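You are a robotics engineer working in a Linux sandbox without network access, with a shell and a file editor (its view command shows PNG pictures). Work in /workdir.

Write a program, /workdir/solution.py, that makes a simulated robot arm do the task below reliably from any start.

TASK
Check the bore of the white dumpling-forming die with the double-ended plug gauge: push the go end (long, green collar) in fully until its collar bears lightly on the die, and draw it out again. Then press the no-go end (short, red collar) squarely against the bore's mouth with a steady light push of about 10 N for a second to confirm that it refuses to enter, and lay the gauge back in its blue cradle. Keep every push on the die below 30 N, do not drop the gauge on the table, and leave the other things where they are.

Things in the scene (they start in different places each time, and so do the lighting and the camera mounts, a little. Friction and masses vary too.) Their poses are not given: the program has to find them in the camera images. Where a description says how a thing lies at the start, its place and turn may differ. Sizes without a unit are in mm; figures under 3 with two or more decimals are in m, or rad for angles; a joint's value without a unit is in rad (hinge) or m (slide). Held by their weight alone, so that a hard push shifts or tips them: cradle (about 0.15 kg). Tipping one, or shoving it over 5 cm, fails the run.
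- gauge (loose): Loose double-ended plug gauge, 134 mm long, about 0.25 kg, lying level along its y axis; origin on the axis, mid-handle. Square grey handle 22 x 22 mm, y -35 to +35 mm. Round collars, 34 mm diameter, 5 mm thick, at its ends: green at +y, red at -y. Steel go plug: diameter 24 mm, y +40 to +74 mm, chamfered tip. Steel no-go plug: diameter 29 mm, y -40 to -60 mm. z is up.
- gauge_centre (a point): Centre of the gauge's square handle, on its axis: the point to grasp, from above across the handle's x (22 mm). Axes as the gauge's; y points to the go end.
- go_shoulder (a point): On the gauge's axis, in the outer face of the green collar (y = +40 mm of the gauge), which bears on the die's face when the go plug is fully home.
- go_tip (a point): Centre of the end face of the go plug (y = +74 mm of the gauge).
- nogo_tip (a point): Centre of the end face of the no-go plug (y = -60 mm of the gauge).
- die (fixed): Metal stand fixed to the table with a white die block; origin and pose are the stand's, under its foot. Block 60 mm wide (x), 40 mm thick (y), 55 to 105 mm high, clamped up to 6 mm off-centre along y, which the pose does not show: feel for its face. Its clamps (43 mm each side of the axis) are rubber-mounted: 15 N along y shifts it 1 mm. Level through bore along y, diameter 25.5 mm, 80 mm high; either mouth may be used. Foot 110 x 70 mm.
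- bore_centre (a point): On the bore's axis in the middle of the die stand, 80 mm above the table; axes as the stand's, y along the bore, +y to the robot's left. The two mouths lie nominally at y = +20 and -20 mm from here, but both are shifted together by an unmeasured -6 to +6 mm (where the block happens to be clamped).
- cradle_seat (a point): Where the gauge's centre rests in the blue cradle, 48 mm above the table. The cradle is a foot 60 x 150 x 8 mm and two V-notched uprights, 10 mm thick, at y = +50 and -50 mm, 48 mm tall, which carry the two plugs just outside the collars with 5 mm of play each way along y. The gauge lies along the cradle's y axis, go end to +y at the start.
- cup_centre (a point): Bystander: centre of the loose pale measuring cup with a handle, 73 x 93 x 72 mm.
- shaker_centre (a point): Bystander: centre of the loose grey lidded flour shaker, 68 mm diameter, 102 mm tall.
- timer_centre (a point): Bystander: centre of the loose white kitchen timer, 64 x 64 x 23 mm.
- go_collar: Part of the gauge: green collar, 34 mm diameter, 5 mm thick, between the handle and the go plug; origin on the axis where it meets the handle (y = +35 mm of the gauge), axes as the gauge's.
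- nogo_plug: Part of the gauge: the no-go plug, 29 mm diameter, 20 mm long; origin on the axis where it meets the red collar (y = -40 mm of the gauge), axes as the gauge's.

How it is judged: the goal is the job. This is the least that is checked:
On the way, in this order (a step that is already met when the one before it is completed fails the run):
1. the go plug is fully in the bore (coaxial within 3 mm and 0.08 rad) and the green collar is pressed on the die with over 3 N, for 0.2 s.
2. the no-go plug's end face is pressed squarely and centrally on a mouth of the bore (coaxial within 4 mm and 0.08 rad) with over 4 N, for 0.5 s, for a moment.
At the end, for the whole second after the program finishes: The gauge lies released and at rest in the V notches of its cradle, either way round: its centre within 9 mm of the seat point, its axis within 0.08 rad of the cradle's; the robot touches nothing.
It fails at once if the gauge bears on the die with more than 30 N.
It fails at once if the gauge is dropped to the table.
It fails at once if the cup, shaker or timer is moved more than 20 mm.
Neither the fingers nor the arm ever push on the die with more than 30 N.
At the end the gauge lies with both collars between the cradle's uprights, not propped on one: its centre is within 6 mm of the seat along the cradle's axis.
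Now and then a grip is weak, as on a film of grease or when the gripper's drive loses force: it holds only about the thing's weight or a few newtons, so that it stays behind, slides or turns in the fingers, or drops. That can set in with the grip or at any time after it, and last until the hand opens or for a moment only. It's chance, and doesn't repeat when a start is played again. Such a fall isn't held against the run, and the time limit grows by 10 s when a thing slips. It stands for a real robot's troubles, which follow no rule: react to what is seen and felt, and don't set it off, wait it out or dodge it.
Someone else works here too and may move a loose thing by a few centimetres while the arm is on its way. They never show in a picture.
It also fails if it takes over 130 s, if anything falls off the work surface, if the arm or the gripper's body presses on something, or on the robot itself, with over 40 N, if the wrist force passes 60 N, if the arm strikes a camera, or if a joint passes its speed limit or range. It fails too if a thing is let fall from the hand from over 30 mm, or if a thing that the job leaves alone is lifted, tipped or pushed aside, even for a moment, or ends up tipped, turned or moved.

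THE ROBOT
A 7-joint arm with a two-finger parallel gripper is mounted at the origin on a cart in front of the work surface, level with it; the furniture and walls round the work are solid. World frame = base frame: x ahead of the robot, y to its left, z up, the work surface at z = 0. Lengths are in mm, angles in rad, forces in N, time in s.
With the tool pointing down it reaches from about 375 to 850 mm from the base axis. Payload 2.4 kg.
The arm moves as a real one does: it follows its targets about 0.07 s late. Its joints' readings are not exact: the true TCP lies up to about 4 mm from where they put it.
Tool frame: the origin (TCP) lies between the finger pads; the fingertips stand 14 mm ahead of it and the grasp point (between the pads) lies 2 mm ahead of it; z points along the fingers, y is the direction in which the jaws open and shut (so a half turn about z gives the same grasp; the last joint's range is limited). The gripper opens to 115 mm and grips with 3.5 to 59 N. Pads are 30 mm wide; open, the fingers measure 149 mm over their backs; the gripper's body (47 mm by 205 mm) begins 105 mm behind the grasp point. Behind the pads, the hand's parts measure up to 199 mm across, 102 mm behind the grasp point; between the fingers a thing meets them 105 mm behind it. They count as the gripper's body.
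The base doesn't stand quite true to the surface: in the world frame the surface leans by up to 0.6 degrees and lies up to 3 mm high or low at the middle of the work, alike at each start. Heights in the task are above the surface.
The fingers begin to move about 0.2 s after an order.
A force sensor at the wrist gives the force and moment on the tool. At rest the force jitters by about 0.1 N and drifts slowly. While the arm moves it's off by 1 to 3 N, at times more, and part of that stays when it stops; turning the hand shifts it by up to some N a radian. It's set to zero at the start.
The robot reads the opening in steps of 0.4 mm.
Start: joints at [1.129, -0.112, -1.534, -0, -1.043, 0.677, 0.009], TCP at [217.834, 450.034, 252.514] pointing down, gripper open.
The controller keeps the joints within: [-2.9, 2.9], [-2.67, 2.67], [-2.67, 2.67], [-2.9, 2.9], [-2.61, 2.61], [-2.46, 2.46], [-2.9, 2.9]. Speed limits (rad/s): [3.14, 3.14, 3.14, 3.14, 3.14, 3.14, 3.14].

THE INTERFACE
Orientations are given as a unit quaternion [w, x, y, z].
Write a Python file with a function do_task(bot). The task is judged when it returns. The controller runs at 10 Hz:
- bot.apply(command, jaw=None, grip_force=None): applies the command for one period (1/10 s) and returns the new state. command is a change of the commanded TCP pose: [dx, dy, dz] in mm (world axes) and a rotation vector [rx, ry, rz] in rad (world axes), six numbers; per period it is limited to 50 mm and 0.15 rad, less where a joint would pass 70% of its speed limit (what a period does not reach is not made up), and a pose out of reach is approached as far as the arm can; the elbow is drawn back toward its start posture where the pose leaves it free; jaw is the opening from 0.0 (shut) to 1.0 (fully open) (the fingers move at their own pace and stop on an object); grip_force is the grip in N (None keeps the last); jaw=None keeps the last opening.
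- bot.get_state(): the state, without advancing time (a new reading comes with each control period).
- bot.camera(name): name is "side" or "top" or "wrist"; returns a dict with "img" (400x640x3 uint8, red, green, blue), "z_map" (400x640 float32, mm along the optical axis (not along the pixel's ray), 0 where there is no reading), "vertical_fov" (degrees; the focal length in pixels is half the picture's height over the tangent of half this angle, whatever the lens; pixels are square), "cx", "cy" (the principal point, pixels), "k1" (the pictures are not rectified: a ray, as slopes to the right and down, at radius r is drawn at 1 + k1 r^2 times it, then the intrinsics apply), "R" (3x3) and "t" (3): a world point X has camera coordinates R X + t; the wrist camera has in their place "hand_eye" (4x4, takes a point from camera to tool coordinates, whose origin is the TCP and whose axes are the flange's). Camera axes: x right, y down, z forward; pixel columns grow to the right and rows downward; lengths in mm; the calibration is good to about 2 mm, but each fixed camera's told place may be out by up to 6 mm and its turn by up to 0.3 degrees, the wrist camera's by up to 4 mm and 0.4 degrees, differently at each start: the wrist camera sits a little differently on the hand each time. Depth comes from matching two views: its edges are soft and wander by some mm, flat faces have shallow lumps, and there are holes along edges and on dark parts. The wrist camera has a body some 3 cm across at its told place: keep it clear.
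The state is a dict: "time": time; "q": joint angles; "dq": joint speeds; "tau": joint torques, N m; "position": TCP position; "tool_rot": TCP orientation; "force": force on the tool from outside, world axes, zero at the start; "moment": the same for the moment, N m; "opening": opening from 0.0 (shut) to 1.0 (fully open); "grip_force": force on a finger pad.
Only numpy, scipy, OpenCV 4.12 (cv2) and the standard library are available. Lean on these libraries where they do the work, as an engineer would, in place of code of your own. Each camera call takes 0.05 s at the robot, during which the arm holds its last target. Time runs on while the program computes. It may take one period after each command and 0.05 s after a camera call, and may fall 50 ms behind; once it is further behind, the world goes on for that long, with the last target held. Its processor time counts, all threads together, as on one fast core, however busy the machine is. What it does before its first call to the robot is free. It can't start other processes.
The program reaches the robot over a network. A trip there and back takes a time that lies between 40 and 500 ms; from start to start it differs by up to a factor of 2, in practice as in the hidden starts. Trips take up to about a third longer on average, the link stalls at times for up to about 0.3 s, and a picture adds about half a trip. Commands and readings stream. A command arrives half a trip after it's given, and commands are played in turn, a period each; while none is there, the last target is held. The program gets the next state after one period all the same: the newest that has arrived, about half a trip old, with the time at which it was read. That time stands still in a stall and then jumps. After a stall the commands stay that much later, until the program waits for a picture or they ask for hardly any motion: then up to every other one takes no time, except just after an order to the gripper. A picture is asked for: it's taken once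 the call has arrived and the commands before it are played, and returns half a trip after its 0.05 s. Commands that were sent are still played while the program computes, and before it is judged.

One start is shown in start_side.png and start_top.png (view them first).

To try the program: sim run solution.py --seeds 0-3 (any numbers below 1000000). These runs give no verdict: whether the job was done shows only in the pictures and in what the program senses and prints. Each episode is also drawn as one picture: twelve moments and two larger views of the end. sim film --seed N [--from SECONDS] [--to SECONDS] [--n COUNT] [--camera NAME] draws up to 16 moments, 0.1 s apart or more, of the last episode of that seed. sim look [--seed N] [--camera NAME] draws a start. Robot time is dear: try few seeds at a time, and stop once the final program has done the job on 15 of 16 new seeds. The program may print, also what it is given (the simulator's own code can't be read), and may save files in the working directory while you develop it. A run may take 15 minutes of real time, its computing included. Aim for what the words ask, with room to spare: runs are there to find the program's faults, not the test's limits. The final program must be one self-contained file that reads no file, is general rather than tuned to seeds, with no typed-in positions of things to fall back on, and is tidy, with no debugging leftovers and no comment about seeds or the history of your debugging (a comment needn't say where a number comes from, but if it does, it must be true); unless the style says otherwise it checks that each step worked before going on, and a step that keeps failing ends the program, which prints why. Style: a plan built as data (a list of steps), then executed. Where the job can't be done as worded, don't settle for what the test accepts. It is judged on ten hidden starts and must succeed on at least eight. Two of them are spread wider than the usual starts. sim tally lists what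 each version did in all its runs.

View /workdir/start_side.png

View /workdir/start_top.png

```bash
cd /workdir; ls -la; sim --help; sim run --help; sim look --help; sim film --help; nproc; python3 -c "import matplotlib; print(matplotlib.__version__)"
```

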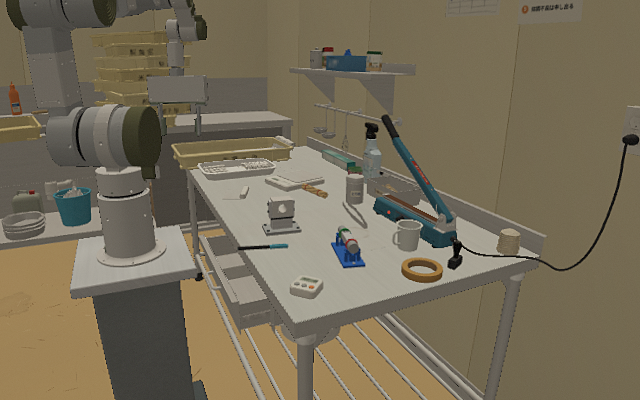

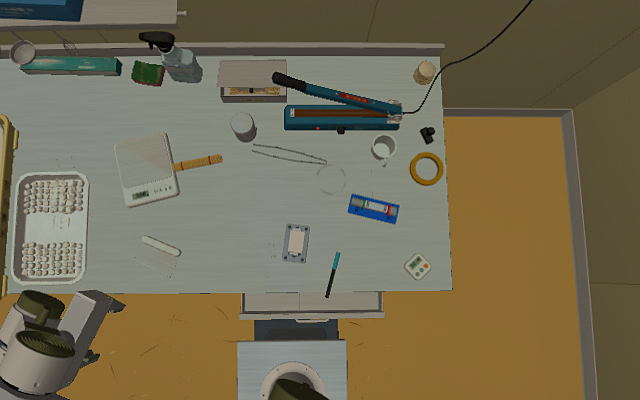

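```text
total 704
drwxr-xr-x  3 agent agent   4096 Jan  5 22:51 .
drwxr-xr-x 23 root  root    4096 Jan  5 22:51 ..
drwxr-xr-x  2 agent agent   4096 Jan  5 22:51 pics
-rw-r--r--  1 agent agent 370099 Jan  1  1970 start_side.png
-rw-r--r--  1 agent agent 335340 Jan  1  1970 start_top.png
usage: sim [-h] {run,look,film,tally} ...

positional arguments:
  {run,look,film,tally}

options:
  -h, --help            show this help message and exit
usage: sim run [-h] [--seeds SEEDS] [--film] program

positional arguments:
  program

options:
  -h, --help     show this help message and exit
  --seeds SEEDS
  --film
usage: sim look [-h] [--seed SEED] [--camera CAMERA]

options:
  -h, --help       show this help message and exit
  --seed SEED
  --camera CAMERA
usage: sim film [-h] [--seed SEED] [--from START] [--to STOP] [--n N]
                [--camera CAMERA]

options:
  -h, --help       show this help message and exit
  --seed SEED
  --from START
  --to STOP
  --n N
  --camera CAMERA
4
Traceback (most recent call last):
  File "<string>", line 1, in <module>
    import matplotlib; print(matplotlib.__version__)
    ^^^^^^^^^^^^^^^^^
ModuleNotFoundError: No module named 'matplotlib'
```

```bash
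cd /workdir; mkdir -p d; cat > cap.py <<'E'
import numpy as np, pickle, time
def do_task(bot):
    s=bot.get_state(); print(s)
    out={'s':s}
    for n in ['top','side','wrist']:
        out[n]=bot.camera(n); print(n,{k:v for k,v in out[n].items() if k not in('img','z_map')}, bot.get_state()['time'])
    pickle.dump(out,open('d/cap_%d.pkl'%(abs(out['top']['t'][0]*1000)),'wb'))
E
sim run cap.py --seeds 0-7; ls d pics
```

```text
seed 0: ran (2.85 s)
  peaks (forces smoothed over 0.04 s; joint_speed as a share of its limit): {'wrist_N': 0.07, 'joint_speed': 0.0}
  printed:
    {'time': 0.0, 'q': array([ 1.12885591e+00, -1.06447790e-01, -1.53373250e+00,  3.33697312e-05,
           -1.04565393e+00,  6.76914520e-01,  8.80270033e-03]), 'dq': array([-0.00171331, -0.00061239, -0.00064131,  0.00030496,  0.00114671,
            0.00219531,  0.00046455]), 'tau': array([-1.73293828e-01, -3.35201512e+01,  4.84706467e+01, -4.12289023e+00,
            2.91356268e+00,  3.71394692e-02,  1.36971969e-02]), 'position': array([217.07727148, 448.53729631, 249.49591674]), 'tool_rot': array([-0.00348875, -0.53120629,  0.84723245, -0.00221083]), 'force': array([0., 0., 0.]), 'moment': array([-0.00250746, -0.00162192, -0.00377161]), 'grip_force': 0.0, 'opening': 1.0004769337495665}
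    top {'vertical_fov': 46.53531267465064, 'cx': 317.39475560557395, 'cy': 196.99386747183863, 'k1': -0.0533003952274293, 'R': array([[ 0.0026381 , -0.99993917,  0.01070932],
           [-0.98600236, -0.0043864 , -0.16667367],
           [ 0.1667105 , -0.01011971, -0.98595395]]), 't': array([ -42.89610251,  585.92665141, 1292.03334093])} 0.3667
    side {'vertical_fov': 50.31478105596031, 'cx': 326.22668319722584, 'cy': 197.30780831085616, 'k1': -0.11293108981021359, 'R': array([[ 0.88542115, -0.46419676, -0.0234679 ],
           [-0.1719182 , -0.28017483, -0.94442903],
           [ 0.43182579,  0.840252  , -0.32787659]]), 't': array([-529.68131119,  151.4596753 , 1149.86625982])} 0.8833
    wrist {'vertical_fov': 63.56718476289791, 'cx': 322.4413471719415, 'cy': 199.77163008284828, 'k1': -0.06583721839545122, 'hand_eye': array([[ 4.28462016e-04,  9.70694032e-01,  2.40318357e-01,
            -7.46095836e+01],
           [-9.99999888e-01,  4.63913765e-04, -9.09475069e-05,
            -2.13080544e+01],
           [-1.99769196e-04, -2.40318291e-01,  9.70694122e-01,
            -1.79473296e+02],
           [ 0.00000000e+00,  0.00000000e+00,  0.00000000e+00,
             1.00000000e+00]])} 1.4
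seed 1: ran (2.49 s)
  peaks (forces smoothed over 0.04 s; joint_speed as a share of its limit): {'wrist_N': 0.07, 'joint_speed': 0.0}
  printed:
    {'time': 0.0, 'q': array([ 1.12885780e+00, -1.06446065e-01, -1.53373512e+00,  3.14961365e-05,
           -1.04565340e+00,  6.76919499e-01,  8.79897989e-03]), 'dq': array([-0.00141368,  0.00014855,  0.00326789,  0.00207753,  0.00140391,
            0.00064001,  0.00105157]), 'tau': array([-1.71295332e-01, -3.35052805e+01,  4.84777955e+01, -4.10518831e+00,
            2.92680932e+00,  4.28508649e-02,  1.34643615e-02]), 'position': array([217.07606725, 448.53489812, 249.49374714]), 'tool_rot': array([-0.00349196, -0.53120854,  0.84723102, -0.00221398]), 'force': array([0., 0., 0.]), 'moment': array([ 0.00372186, -0.00851545,  0.00251938]), 'grip_force': 0.0, 'opening': 1.0004769337495665}
    top {'vertical_fov': 46.53531267465064, 'cx': 317.39475560557395, 'cy': 196.99386747183863, 'k1': -0.0533003952274293, 'R': array([[-0.01906447, -0.99974127,  0.01240681],
           [-0.98961902,  0.0171006 , -0.14269466],
           [ 0.14244558, -0.01499842, -0.98968899]]), 't': array([ -48.02936908,  554.23359469, 1301.34767074])} 0.2833
    side {'vertical_fov': 50.31478105596031, 'cx': 326.22668319722584, 'cy': 197.30780831085616, 'k1': -0.11293108981021359, 'R': array([[ 0.89071909, -0.45441463, -0.01126248],
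           [-0.17289875, -0.31578416, -0.93294501],
           [ 0.42038735,  0.8329392 , -0.3598427 ]]), 't': array([-537.59105077,  130.19164853, 1154.05124997])} 0.675
    wrist {'vertical_fov': 63.56718476289791, 'cx': 322.4413471719415, 'cy': 199.77163008284828, 'k1': -0.06583721839545122, 'hand_eye': array([[ 4.28462016e-04,  9.70694032e-01,  2.40318357e-01,
            -7.46093125e+01],
           [-9.99999888e-01,  4.63913765e-04, -9.09475069e-05,
            -2.13106724e+01],
           [-1.99769196e-04, -2.40318291e-01,  9.70694122e-01,
            -1.79473612e+02],
           [ 0.00000000e+00,  0.00000000e+00,  0.00000000e+00,
             1.00000000e+00]])} 1.075
seed 2: ran (2.9 s)
  peaks (forces smoothed over 0.04 s; joint_speed as a share of its limit): {'wrist_N': 0.07, 'joint_speed': 0.0}
  printed:
    {'time': 0.0, 'q': array([ 1.12886033e+00, -1.06446000e-01, -1.53373391e+00,  3.31942043e-05,
           -1.04565544e+00,  6.76921009e-01,  8.80023431e-03]), 'dq': array([ 0.00161295,  0.00096607,  0.00228354, -0.00118881,  0.00115097,
           -0.00040547,  0.0004182 ]), 'tau': array([-1.73562102e-01, -3.35189301e+01,  4.84555701e+01, -4.12305244e+00,
            2.91763667e+00,  3.81487233e-02, -2.38783041e-03]), 'position': array([217.07378551, 448.53488168, 249.49417232]), 'tool_rot': array([-0.00349342, -0.53120918,  0.84723061, -0.00221393]), 'force': array([0., 0., 0.]), 'moment': array([ 0.00093734,  0.00489016, -0.00266336]), 'grip_force': 0.0, 'opening': 1.0004769337495665}
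    top {'vertical_fov': 46.53531267465064, 'cx': 317.39475560557395, 'cy': 196.99386747183863, 'k1': -0.0533003952274293, 'R': array([[-2.90861792e-02, -9.99576516e-01,  8.84291279e-04],
           [-9.86314621e-01,  2.85566239e-02, -1.62382228e-01],
           [ 1.62288209e-01, -5.59526799e-03, -9.86727536e-01]]), 't': array([ -36.33170713,  571.94052587, 1321.2533151 ])} 0.375
    side {'vertical_fov': 50.31478105596031, 'cx': 326.22668319722584, 'cy': 197.30780831085616, 'k1': -0.11293108981021359, 'R': array([[ 0.89271023, -0.45022227, -0.01919254],
           [-0.16263674, -0.2821748 , -0.94547696],
           [ 0.42025913,  0.84715836, -0.32512301]]), 't': array([-535.42956368,  170.56342754, 1152.78546967])} 0.9083
    wrist {'vertical_fov': 63.56718476289791, 'cx': 322.4413471719415, 'cy': 199.77163008284828, 'k1': -0.06583721839545122, 'hand_eye': array([[ 4.28462016e-04,  9.70694032e-01,  2.40318357e-01,
            -7.46102263e+01],
           [-9.99999888e-01,  4.63913765e-04, -9.09475069e-05,
            -2.13129725e+01],
           [-1.99769196e-04, -2.40318291e-01,  9.70694122e-01,
            -1.79473635e+02],
           [ 0.00000000e+00,  0.00000000e+00,  0.00000000e+00,
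             1.00000000e+00]])} 1.4417
seed 3: ran (2.83 s)
  peaks (forces smoothed over 0.04 s; joint_speed as a share of its limit): {'wrist_N': 0.07, 'joint_speed': 0.0}
  printed:
    {'time': 0.0, 'q': array([ 1.12885850e+00, -1.06446339e-01, -1.53373579e+00,  3.29802975e-05,
           -1.04565086e+00,  6.76918507e-01,  8.80082784e-03]), 'dq': array([ 0.00054341,  0.00137046,  0.00065127, -0.00071174,  0.00015828,
           -0.00216199,  0.000151  ]), 'tau': array([-1.58464452e-01, -3.35125798e+01,  4.84633339e+01, -4.13663316e+00,
            2.91725005e+00,  4.67800584e-02,  1.65679429e-02]), 'position': array([217.07566963, 448.53650329, 249.49370225]), 'tool_rot': array([-0.00349103, -0.53120815,  0.84723127, -0.00221252]), 'force': array([0., 0., 0.]), 'moment': array([-0.00247706, -0.00344356, -0.00526581]), 'grip_force': 0.0, 'opening': 1.0004769337495665}
    top {'vertical_fov': 46.53531267465064, 'cx': 317.39475560557395, 'cy': 196.99386747183863, 'k1': -0.0533003952274293, 'R': array([[-0.01236655, -0.99991614,  0.00384439],
           [-0.98867235,  0.01165218, -0.14963694],
           [ 0.1495796 , -0.00565133, -0.98873354]]), 't': array([ -46.57157434,  568.47756464, 1321.09438748])} 0.3583
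    side {'vertical_fov': 50.31478105596031, 'cx': 326.22668319722584, 'cy': 197.30780831085616, 'k1': -0.11293108981021359, 'R': array([[ 0.89335104, -0.44850345,  0.02772308],
           [-0.13068384, -0.31833969, -0.93892576],
           [ 0.4299368 ,  0.83516735, -0.34300125]]), 't': array([-538.52118154,  117.38210903, 1158.86746227])} 0.8667
    wrist {'vertical_fov': 63.56718476289791, 'cx': 322.4413471719415, 'cy': 199.77163008284828, 'k1': -0.06583721839545122, 'hand_eye': array([[ 4.28462016e-04,  9.70694032e-01,  2.40318357e-01,
            -7.46091045e+01],
           [-9.99999888e-01,  4.63913765e-04, -9.09475069e-05,
            -2.13094111e+01],
           [-1.99769196e-04, -2.40318291e-01,  9.70694122e-01,
            -1.79473533e+02],
           [ 0.00000000e+00,  0.00000000e+00,  0.00000000e+00,
             1.00000000e+00]])} 1.3833
seed 4: ran (2.73 s)
  peaks (forces smoothed over 0.04 s; joint_speed as a share of its limit): {'wrist_N': 0.07, 'joint_speed': 0.0}
  printed:
    {'time': 0.0, 'q': array([ 1.12885824e+00, -1.06445986e-01, -1.53373444e+00,  3.44895717e-05,
           -1.04565300e+00,  6.76918379e-01,  8.79674321e-03]), 'dq': array([-0.00025674, -0.00067369,  0.00011495,  0.0007882 ,  0.00094413,
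           -0.00132573,  0.00014568]), 'tau': array([-1.68225488e-01, -3.35309651e+01,  4.84578997e+01, -4.12032532e+00,
            2.91048518e+00,  5.77257145e-02, -5.99025878e-03]), 'position': array([217.07496739, 448.53635926, 249.49404774]), 'tool_rot': array([-0.00349187, -0.53120986,  0.84723019, -0.00221216]), 'force': array([0., 0., 0.]), 'moment': array([ 0.0097808 , -0.00702498,  0.01050346]), 'grip_force': 0.0, 'opening': 1.0004769337495665}
    top {'vertical_fov': 46.53531267465064, 'cx': 317.39475560557395, 'cy': 196.99386747183863, 'k1': -0.0533003952274293, 'R': array([[-0.03200118, -0.99942728,  0.01100186],
           [-0.98498376,  0.02966644, -0.17007907],
           [ 0.16965528, -0.01627939, -0.985369  ]]), 't': array([ -42.14355736,  591.75262806, 1281.77942758])} 0.3333
    side {'vertical_fov': 50.31478105596031, 'cx': 326.22668319722584, 'cy': 197.30780831085616, 'k1': -0.11293108981021359, 'R': array([[ 0.8879699 , -0.45947544,  0.01979326],
           [-0.13931551, -0.3097546 , -0.94055477],
           [ 0.43829287,  0.83242682, -0.33906482]]), 't': array([-550.44554561,  140.80904546, 1145.85481174])} 0.8167
    wrist {'vertical_fov': 63.56718476289791, 'cx': 322.4413471719415, 'cy': 199.77163008284828, 'k1': -0.06583721839545122, 'hand_eye': array([[ 4.28462016e-04,  9.70694032e-01,  2.40318357e-01,
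            -7.46092419e+01],
           [-9.99999888e-01,  4.63913765e-04, -9.09475069e-05,
            -2.13110733e+01],
           [-1.99769196e-04, -2.40318291e-01,  9.70694122e-01,
            -1.79473666e+02],
           [ 0.00000000e+00,  0.00000000e+00,  0.00000000e+00,
             1.00000000e+00]])} 1.2917
seed 5: ran (2.67 s)
  peaks (forces smoothed over 0.04 s; joint_speed as a share of its limit): {'wrist_N': 0.07, 'joint_speed': 0.0}
  printed:
    {'time': 0.0, 'q': array([ 1.12885865e+00, -1.06447981e-01, -1.53373493e+00,  3.01098680e-05,
           -1.04565265e+00,  6.76916014e-01,  8.79617311e-03]), 'dq': array([-0.00066932, -0.00158008,  0.0016787 ,  0.00027302,  0.00106144,
           -0.00349952, -0.00104229]), 'tau': array([-1.62022951e-01, -3.35345769e+01,  4.84715289e+01, -4.14347806e+00,
            2.90780173e+00,  3.44556059e-02,  1.97657101e-02]), 'position': array([217.07703896, 448.53642801, 249.49487602]), 'tool_rot': array([-0.00348892, -0.53121001,  0.84723011, -0.00221285]), 'force': array([0., 0., 0.]), 'moment': array([-0.00082659,  0.00221252,  0.00354669]), 'grip_force': 0.0, 'opening': 1.0004769337495665}
    top {'vertical_fov': 46.53531267465064, 'cx': 317.39475560557395, 'cy': 196.99386747183863, 'k1': -0.0533003952274293, 'R': array([[-0.0200416 , -0.99975627,  0.00925933],
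           [-0.98428088,  0.0181043 , -0.17567978],
           [ 0.17546932, -0.01263468, -0.98440382]]), 't': array([ -45.12312832,  578.22075929, 1314.18630704])} 0.325
    side {'vertical_fov': 50.31478105596031, 'cx': 326.22668319722584, 'cy': 197.30780831085616, 'k1': -0.11293108981021359, 'R': array([[ 0.90123271, -0.43276667, -0.02219461],
           [-0.16252313, -0.29008574, -0.94309941],
           [ 0.40170366,  0.85355918, -0.33176935]]), 't': array([-521.8971259 ,  150.25782075, 1161.78657802])} 0.775
    wrist {'vertical_fov': 63.56718476289791, 'cx': 322.4413471719415, 'cy': 199.77163008284828, 'k1': -0.06583721839545122, 'hand_eye': array([[ 4.28462016e-04,  9.70694032e-01,  2.40318357e-01,
            -7.46102622e+01],
           [-9.99999888e-01,  4.63913765e-04, -9.09475069e-05,
            -2.13112463e+01],
           [-1.99769196e-04, -2.40318291e-01,  9.70694122e-01,
            -1.79473464e+02],
           [ 0.00000000e+00,  0.00000000e+00,  0.00000000e+00,
             1.00000000e+00]])} 1.2333
seed 6: ran (2.71 s)
  peaks (forces smoothed over 0.04 s; joint_speed as a share of its limit): {'wrist_N': 0.07, 'joint_speed': 0.0}
  printed:
    {'time': 0.0, 'q': array([ 1.12885575e+00, -1.06448291e-01, -1.53373500e+00,  3.21727867e-05,
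           -1.04565607e+00,  6.76920684e-01,  8.79942982e-03]), 'dq': array([ 0.00047075, -0.0008341 ,  0.00040176,  0.00093976,  0.00057531,
           -0.00145091,  0.00033973]), 'tau': array([-1.55614401e-01, -3.35060511e+01,  4.84712813e+01, -4.12022257e+00,
            2.90123074e+00,  4.57712527e-02,  3.08191963e-03]), 'position': array([217.07608565, 448.53328599, 249.49469938]), 'tool_rot': array([-0.00349278, -0.53120752,  0.84723165, -0.0022141 ]), 'force': array([0., 0., 0.]), 'moment': array([0.004303  , 0.00156591, 0.00199576]), 'grip_force': 0.0, 'opening': 1.0004769337495665}
    top {'vertical_fov': 46.53531267465064, 'cx': 317.39475560557395, 'cy': 196.99386747183863, 'k1': -0.0533003952274293, 'R': array([[ 0.02458921, -0.99967007,  0.00742429],
           [-0.98701897, -0.02545572, -0.15857354],
           [ 0.15871021, -0.00342872, -0.98731926]]), 't': array([ -75.74624398,  560.46186873, 1320.31610159])} 0.3333
    side {'vertical_fov': 50.31478105596031, 'cx': 326.22668319722584, 'cy': 197.30780831085616, 'k1': -0.11293108981021359, 'R': array([[ 0.89430626, -0.4474344 ,  0.00433354],
           [-0.14850332, -0.30592801, -0.94040141],
           [ 0.42209369,  0.84036332, -0.34003883]]), 't': array([-529.28459725,  141.94010766, 1168.34575498])} 0.8
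    wrist {'vertical_fov': 63.56718476289791, 'cx': 322.4413471719415, 'cy': 199.77163008284828, 'k1': -0.06583721839545122, 'hand_eye': array([[ 4.28462016e-04,  9.70694032e-01,  2.40318357e-01,
            -7.46090366e+01],
           [-9.99999888e-01,  4.63913765e-04, -9.09475069e-05,
            -2.13102352e+01],
           [-1.99769196e-04, -2.40318291e-01,  9.70694122e-01,
            -1.79473628e+02],
           [ 0.00000000e+00,  0.00000000e+00,  0.00000000e+00,
             1.00000000e+00]])} 1.275
seed 7: ran (3.08 s)
  peaks (forces smoothed over 0.04 s; joint_speed as a share of its limit): {'wrist_N': 0.07, 'joint_speed': 0.0}
  printed:
    {'time': 0.0, 'q': array([ 1.12885644e+00, -1.06445921e-01, -1.53373540e+00,  2.93870298e-05,
           -1.04565299e+00,  6.76916623e-01,  8.79933089e-03]), 'dq': array([ 0.00042843,  0.00041606,  0.00273709, -0.00086932,  0.00091333,
           -0.00011368, -0.00062161]), 'tau': array([-1.42780600e-01, -3.35292416e+01,  4.84465490e+01, -4.10646129e+00,
            2.90939180e+00,  2.11519371e-02,  1.47901628e-02]), 'position': array([217.07803194, 448.53516093, 249.49358608]), 'tool_rot': array([-0.00349019, -0.53120768,  0.84723156, -0.00221409]), 'force': array([0., 0., 0.]), 'moment': array([-0.00525256,  0.00351756,  0.0095293 ]), 'grip_force': 0.0, 'opening': 1.0004769337495665}
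    top {'vertical_fov': 46.53531267465064, 'cx': 317.39475560557395, 'cy': 196.99386747183863, 'k1': -0.0533003952274293, 'R': array([[-0.014228  , -0.9992693 ,  0.03547426],
           [-0.9888292 ,  0.00879716, -0.1487932 ],
           [ 0.1483724 , -0.03719502, -0.98823184]]), 't': array([ -70.95822103,  561.90373062, 1292.20121766])} 0.4167
    side {'vertical_fov': 50.31478105596031, 'cx': 326.22668319722584, 'cy': 197.30780831085616, 'k1': -0.11293108981021359, 'R': array([[ 0.89739291, -0.44084913,  0.01838506],
           [-0.12347623, -0.29091467, -0.94874774],
           [ 0.4236031 ,  0.84912938, -0.31549915]]), 't': array([-533.22208938,  129.73336222, 1167.81767427])} 1.0083
    wrist {'vertical_fov': 63.56718476289791, 'cx': 322.4413471719415, 'cy': 199.77163008284828, 'k1': -0.06583721839545122, 'hand_eye': array([[ 4.28462016e-04,  9.70694032e-01,  2.40318357e-01,
            -7.46079071e+01],
           [-9.99999888e-01,  4.63913765e-04, -9.09475069e-05,
            -2.13128725e+01],
           [-1.99769196e-04, -2.40318291e-01,  9.70694122e-01,
            -1.79474119e+02],
           [ 0.00000000e+00,  0.00000000e+00,  0.00000000e+00,
             1.00000000e+00]])} 1.6
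8 run
d:
cap_36331.pkl
cap_42143.pkl
cap_42896.pkl
cap_45123.pkl
cap_46571.pkl
cap_48029.pkl
cap_70958.pkl
cap_75746.pkl

pics:
```

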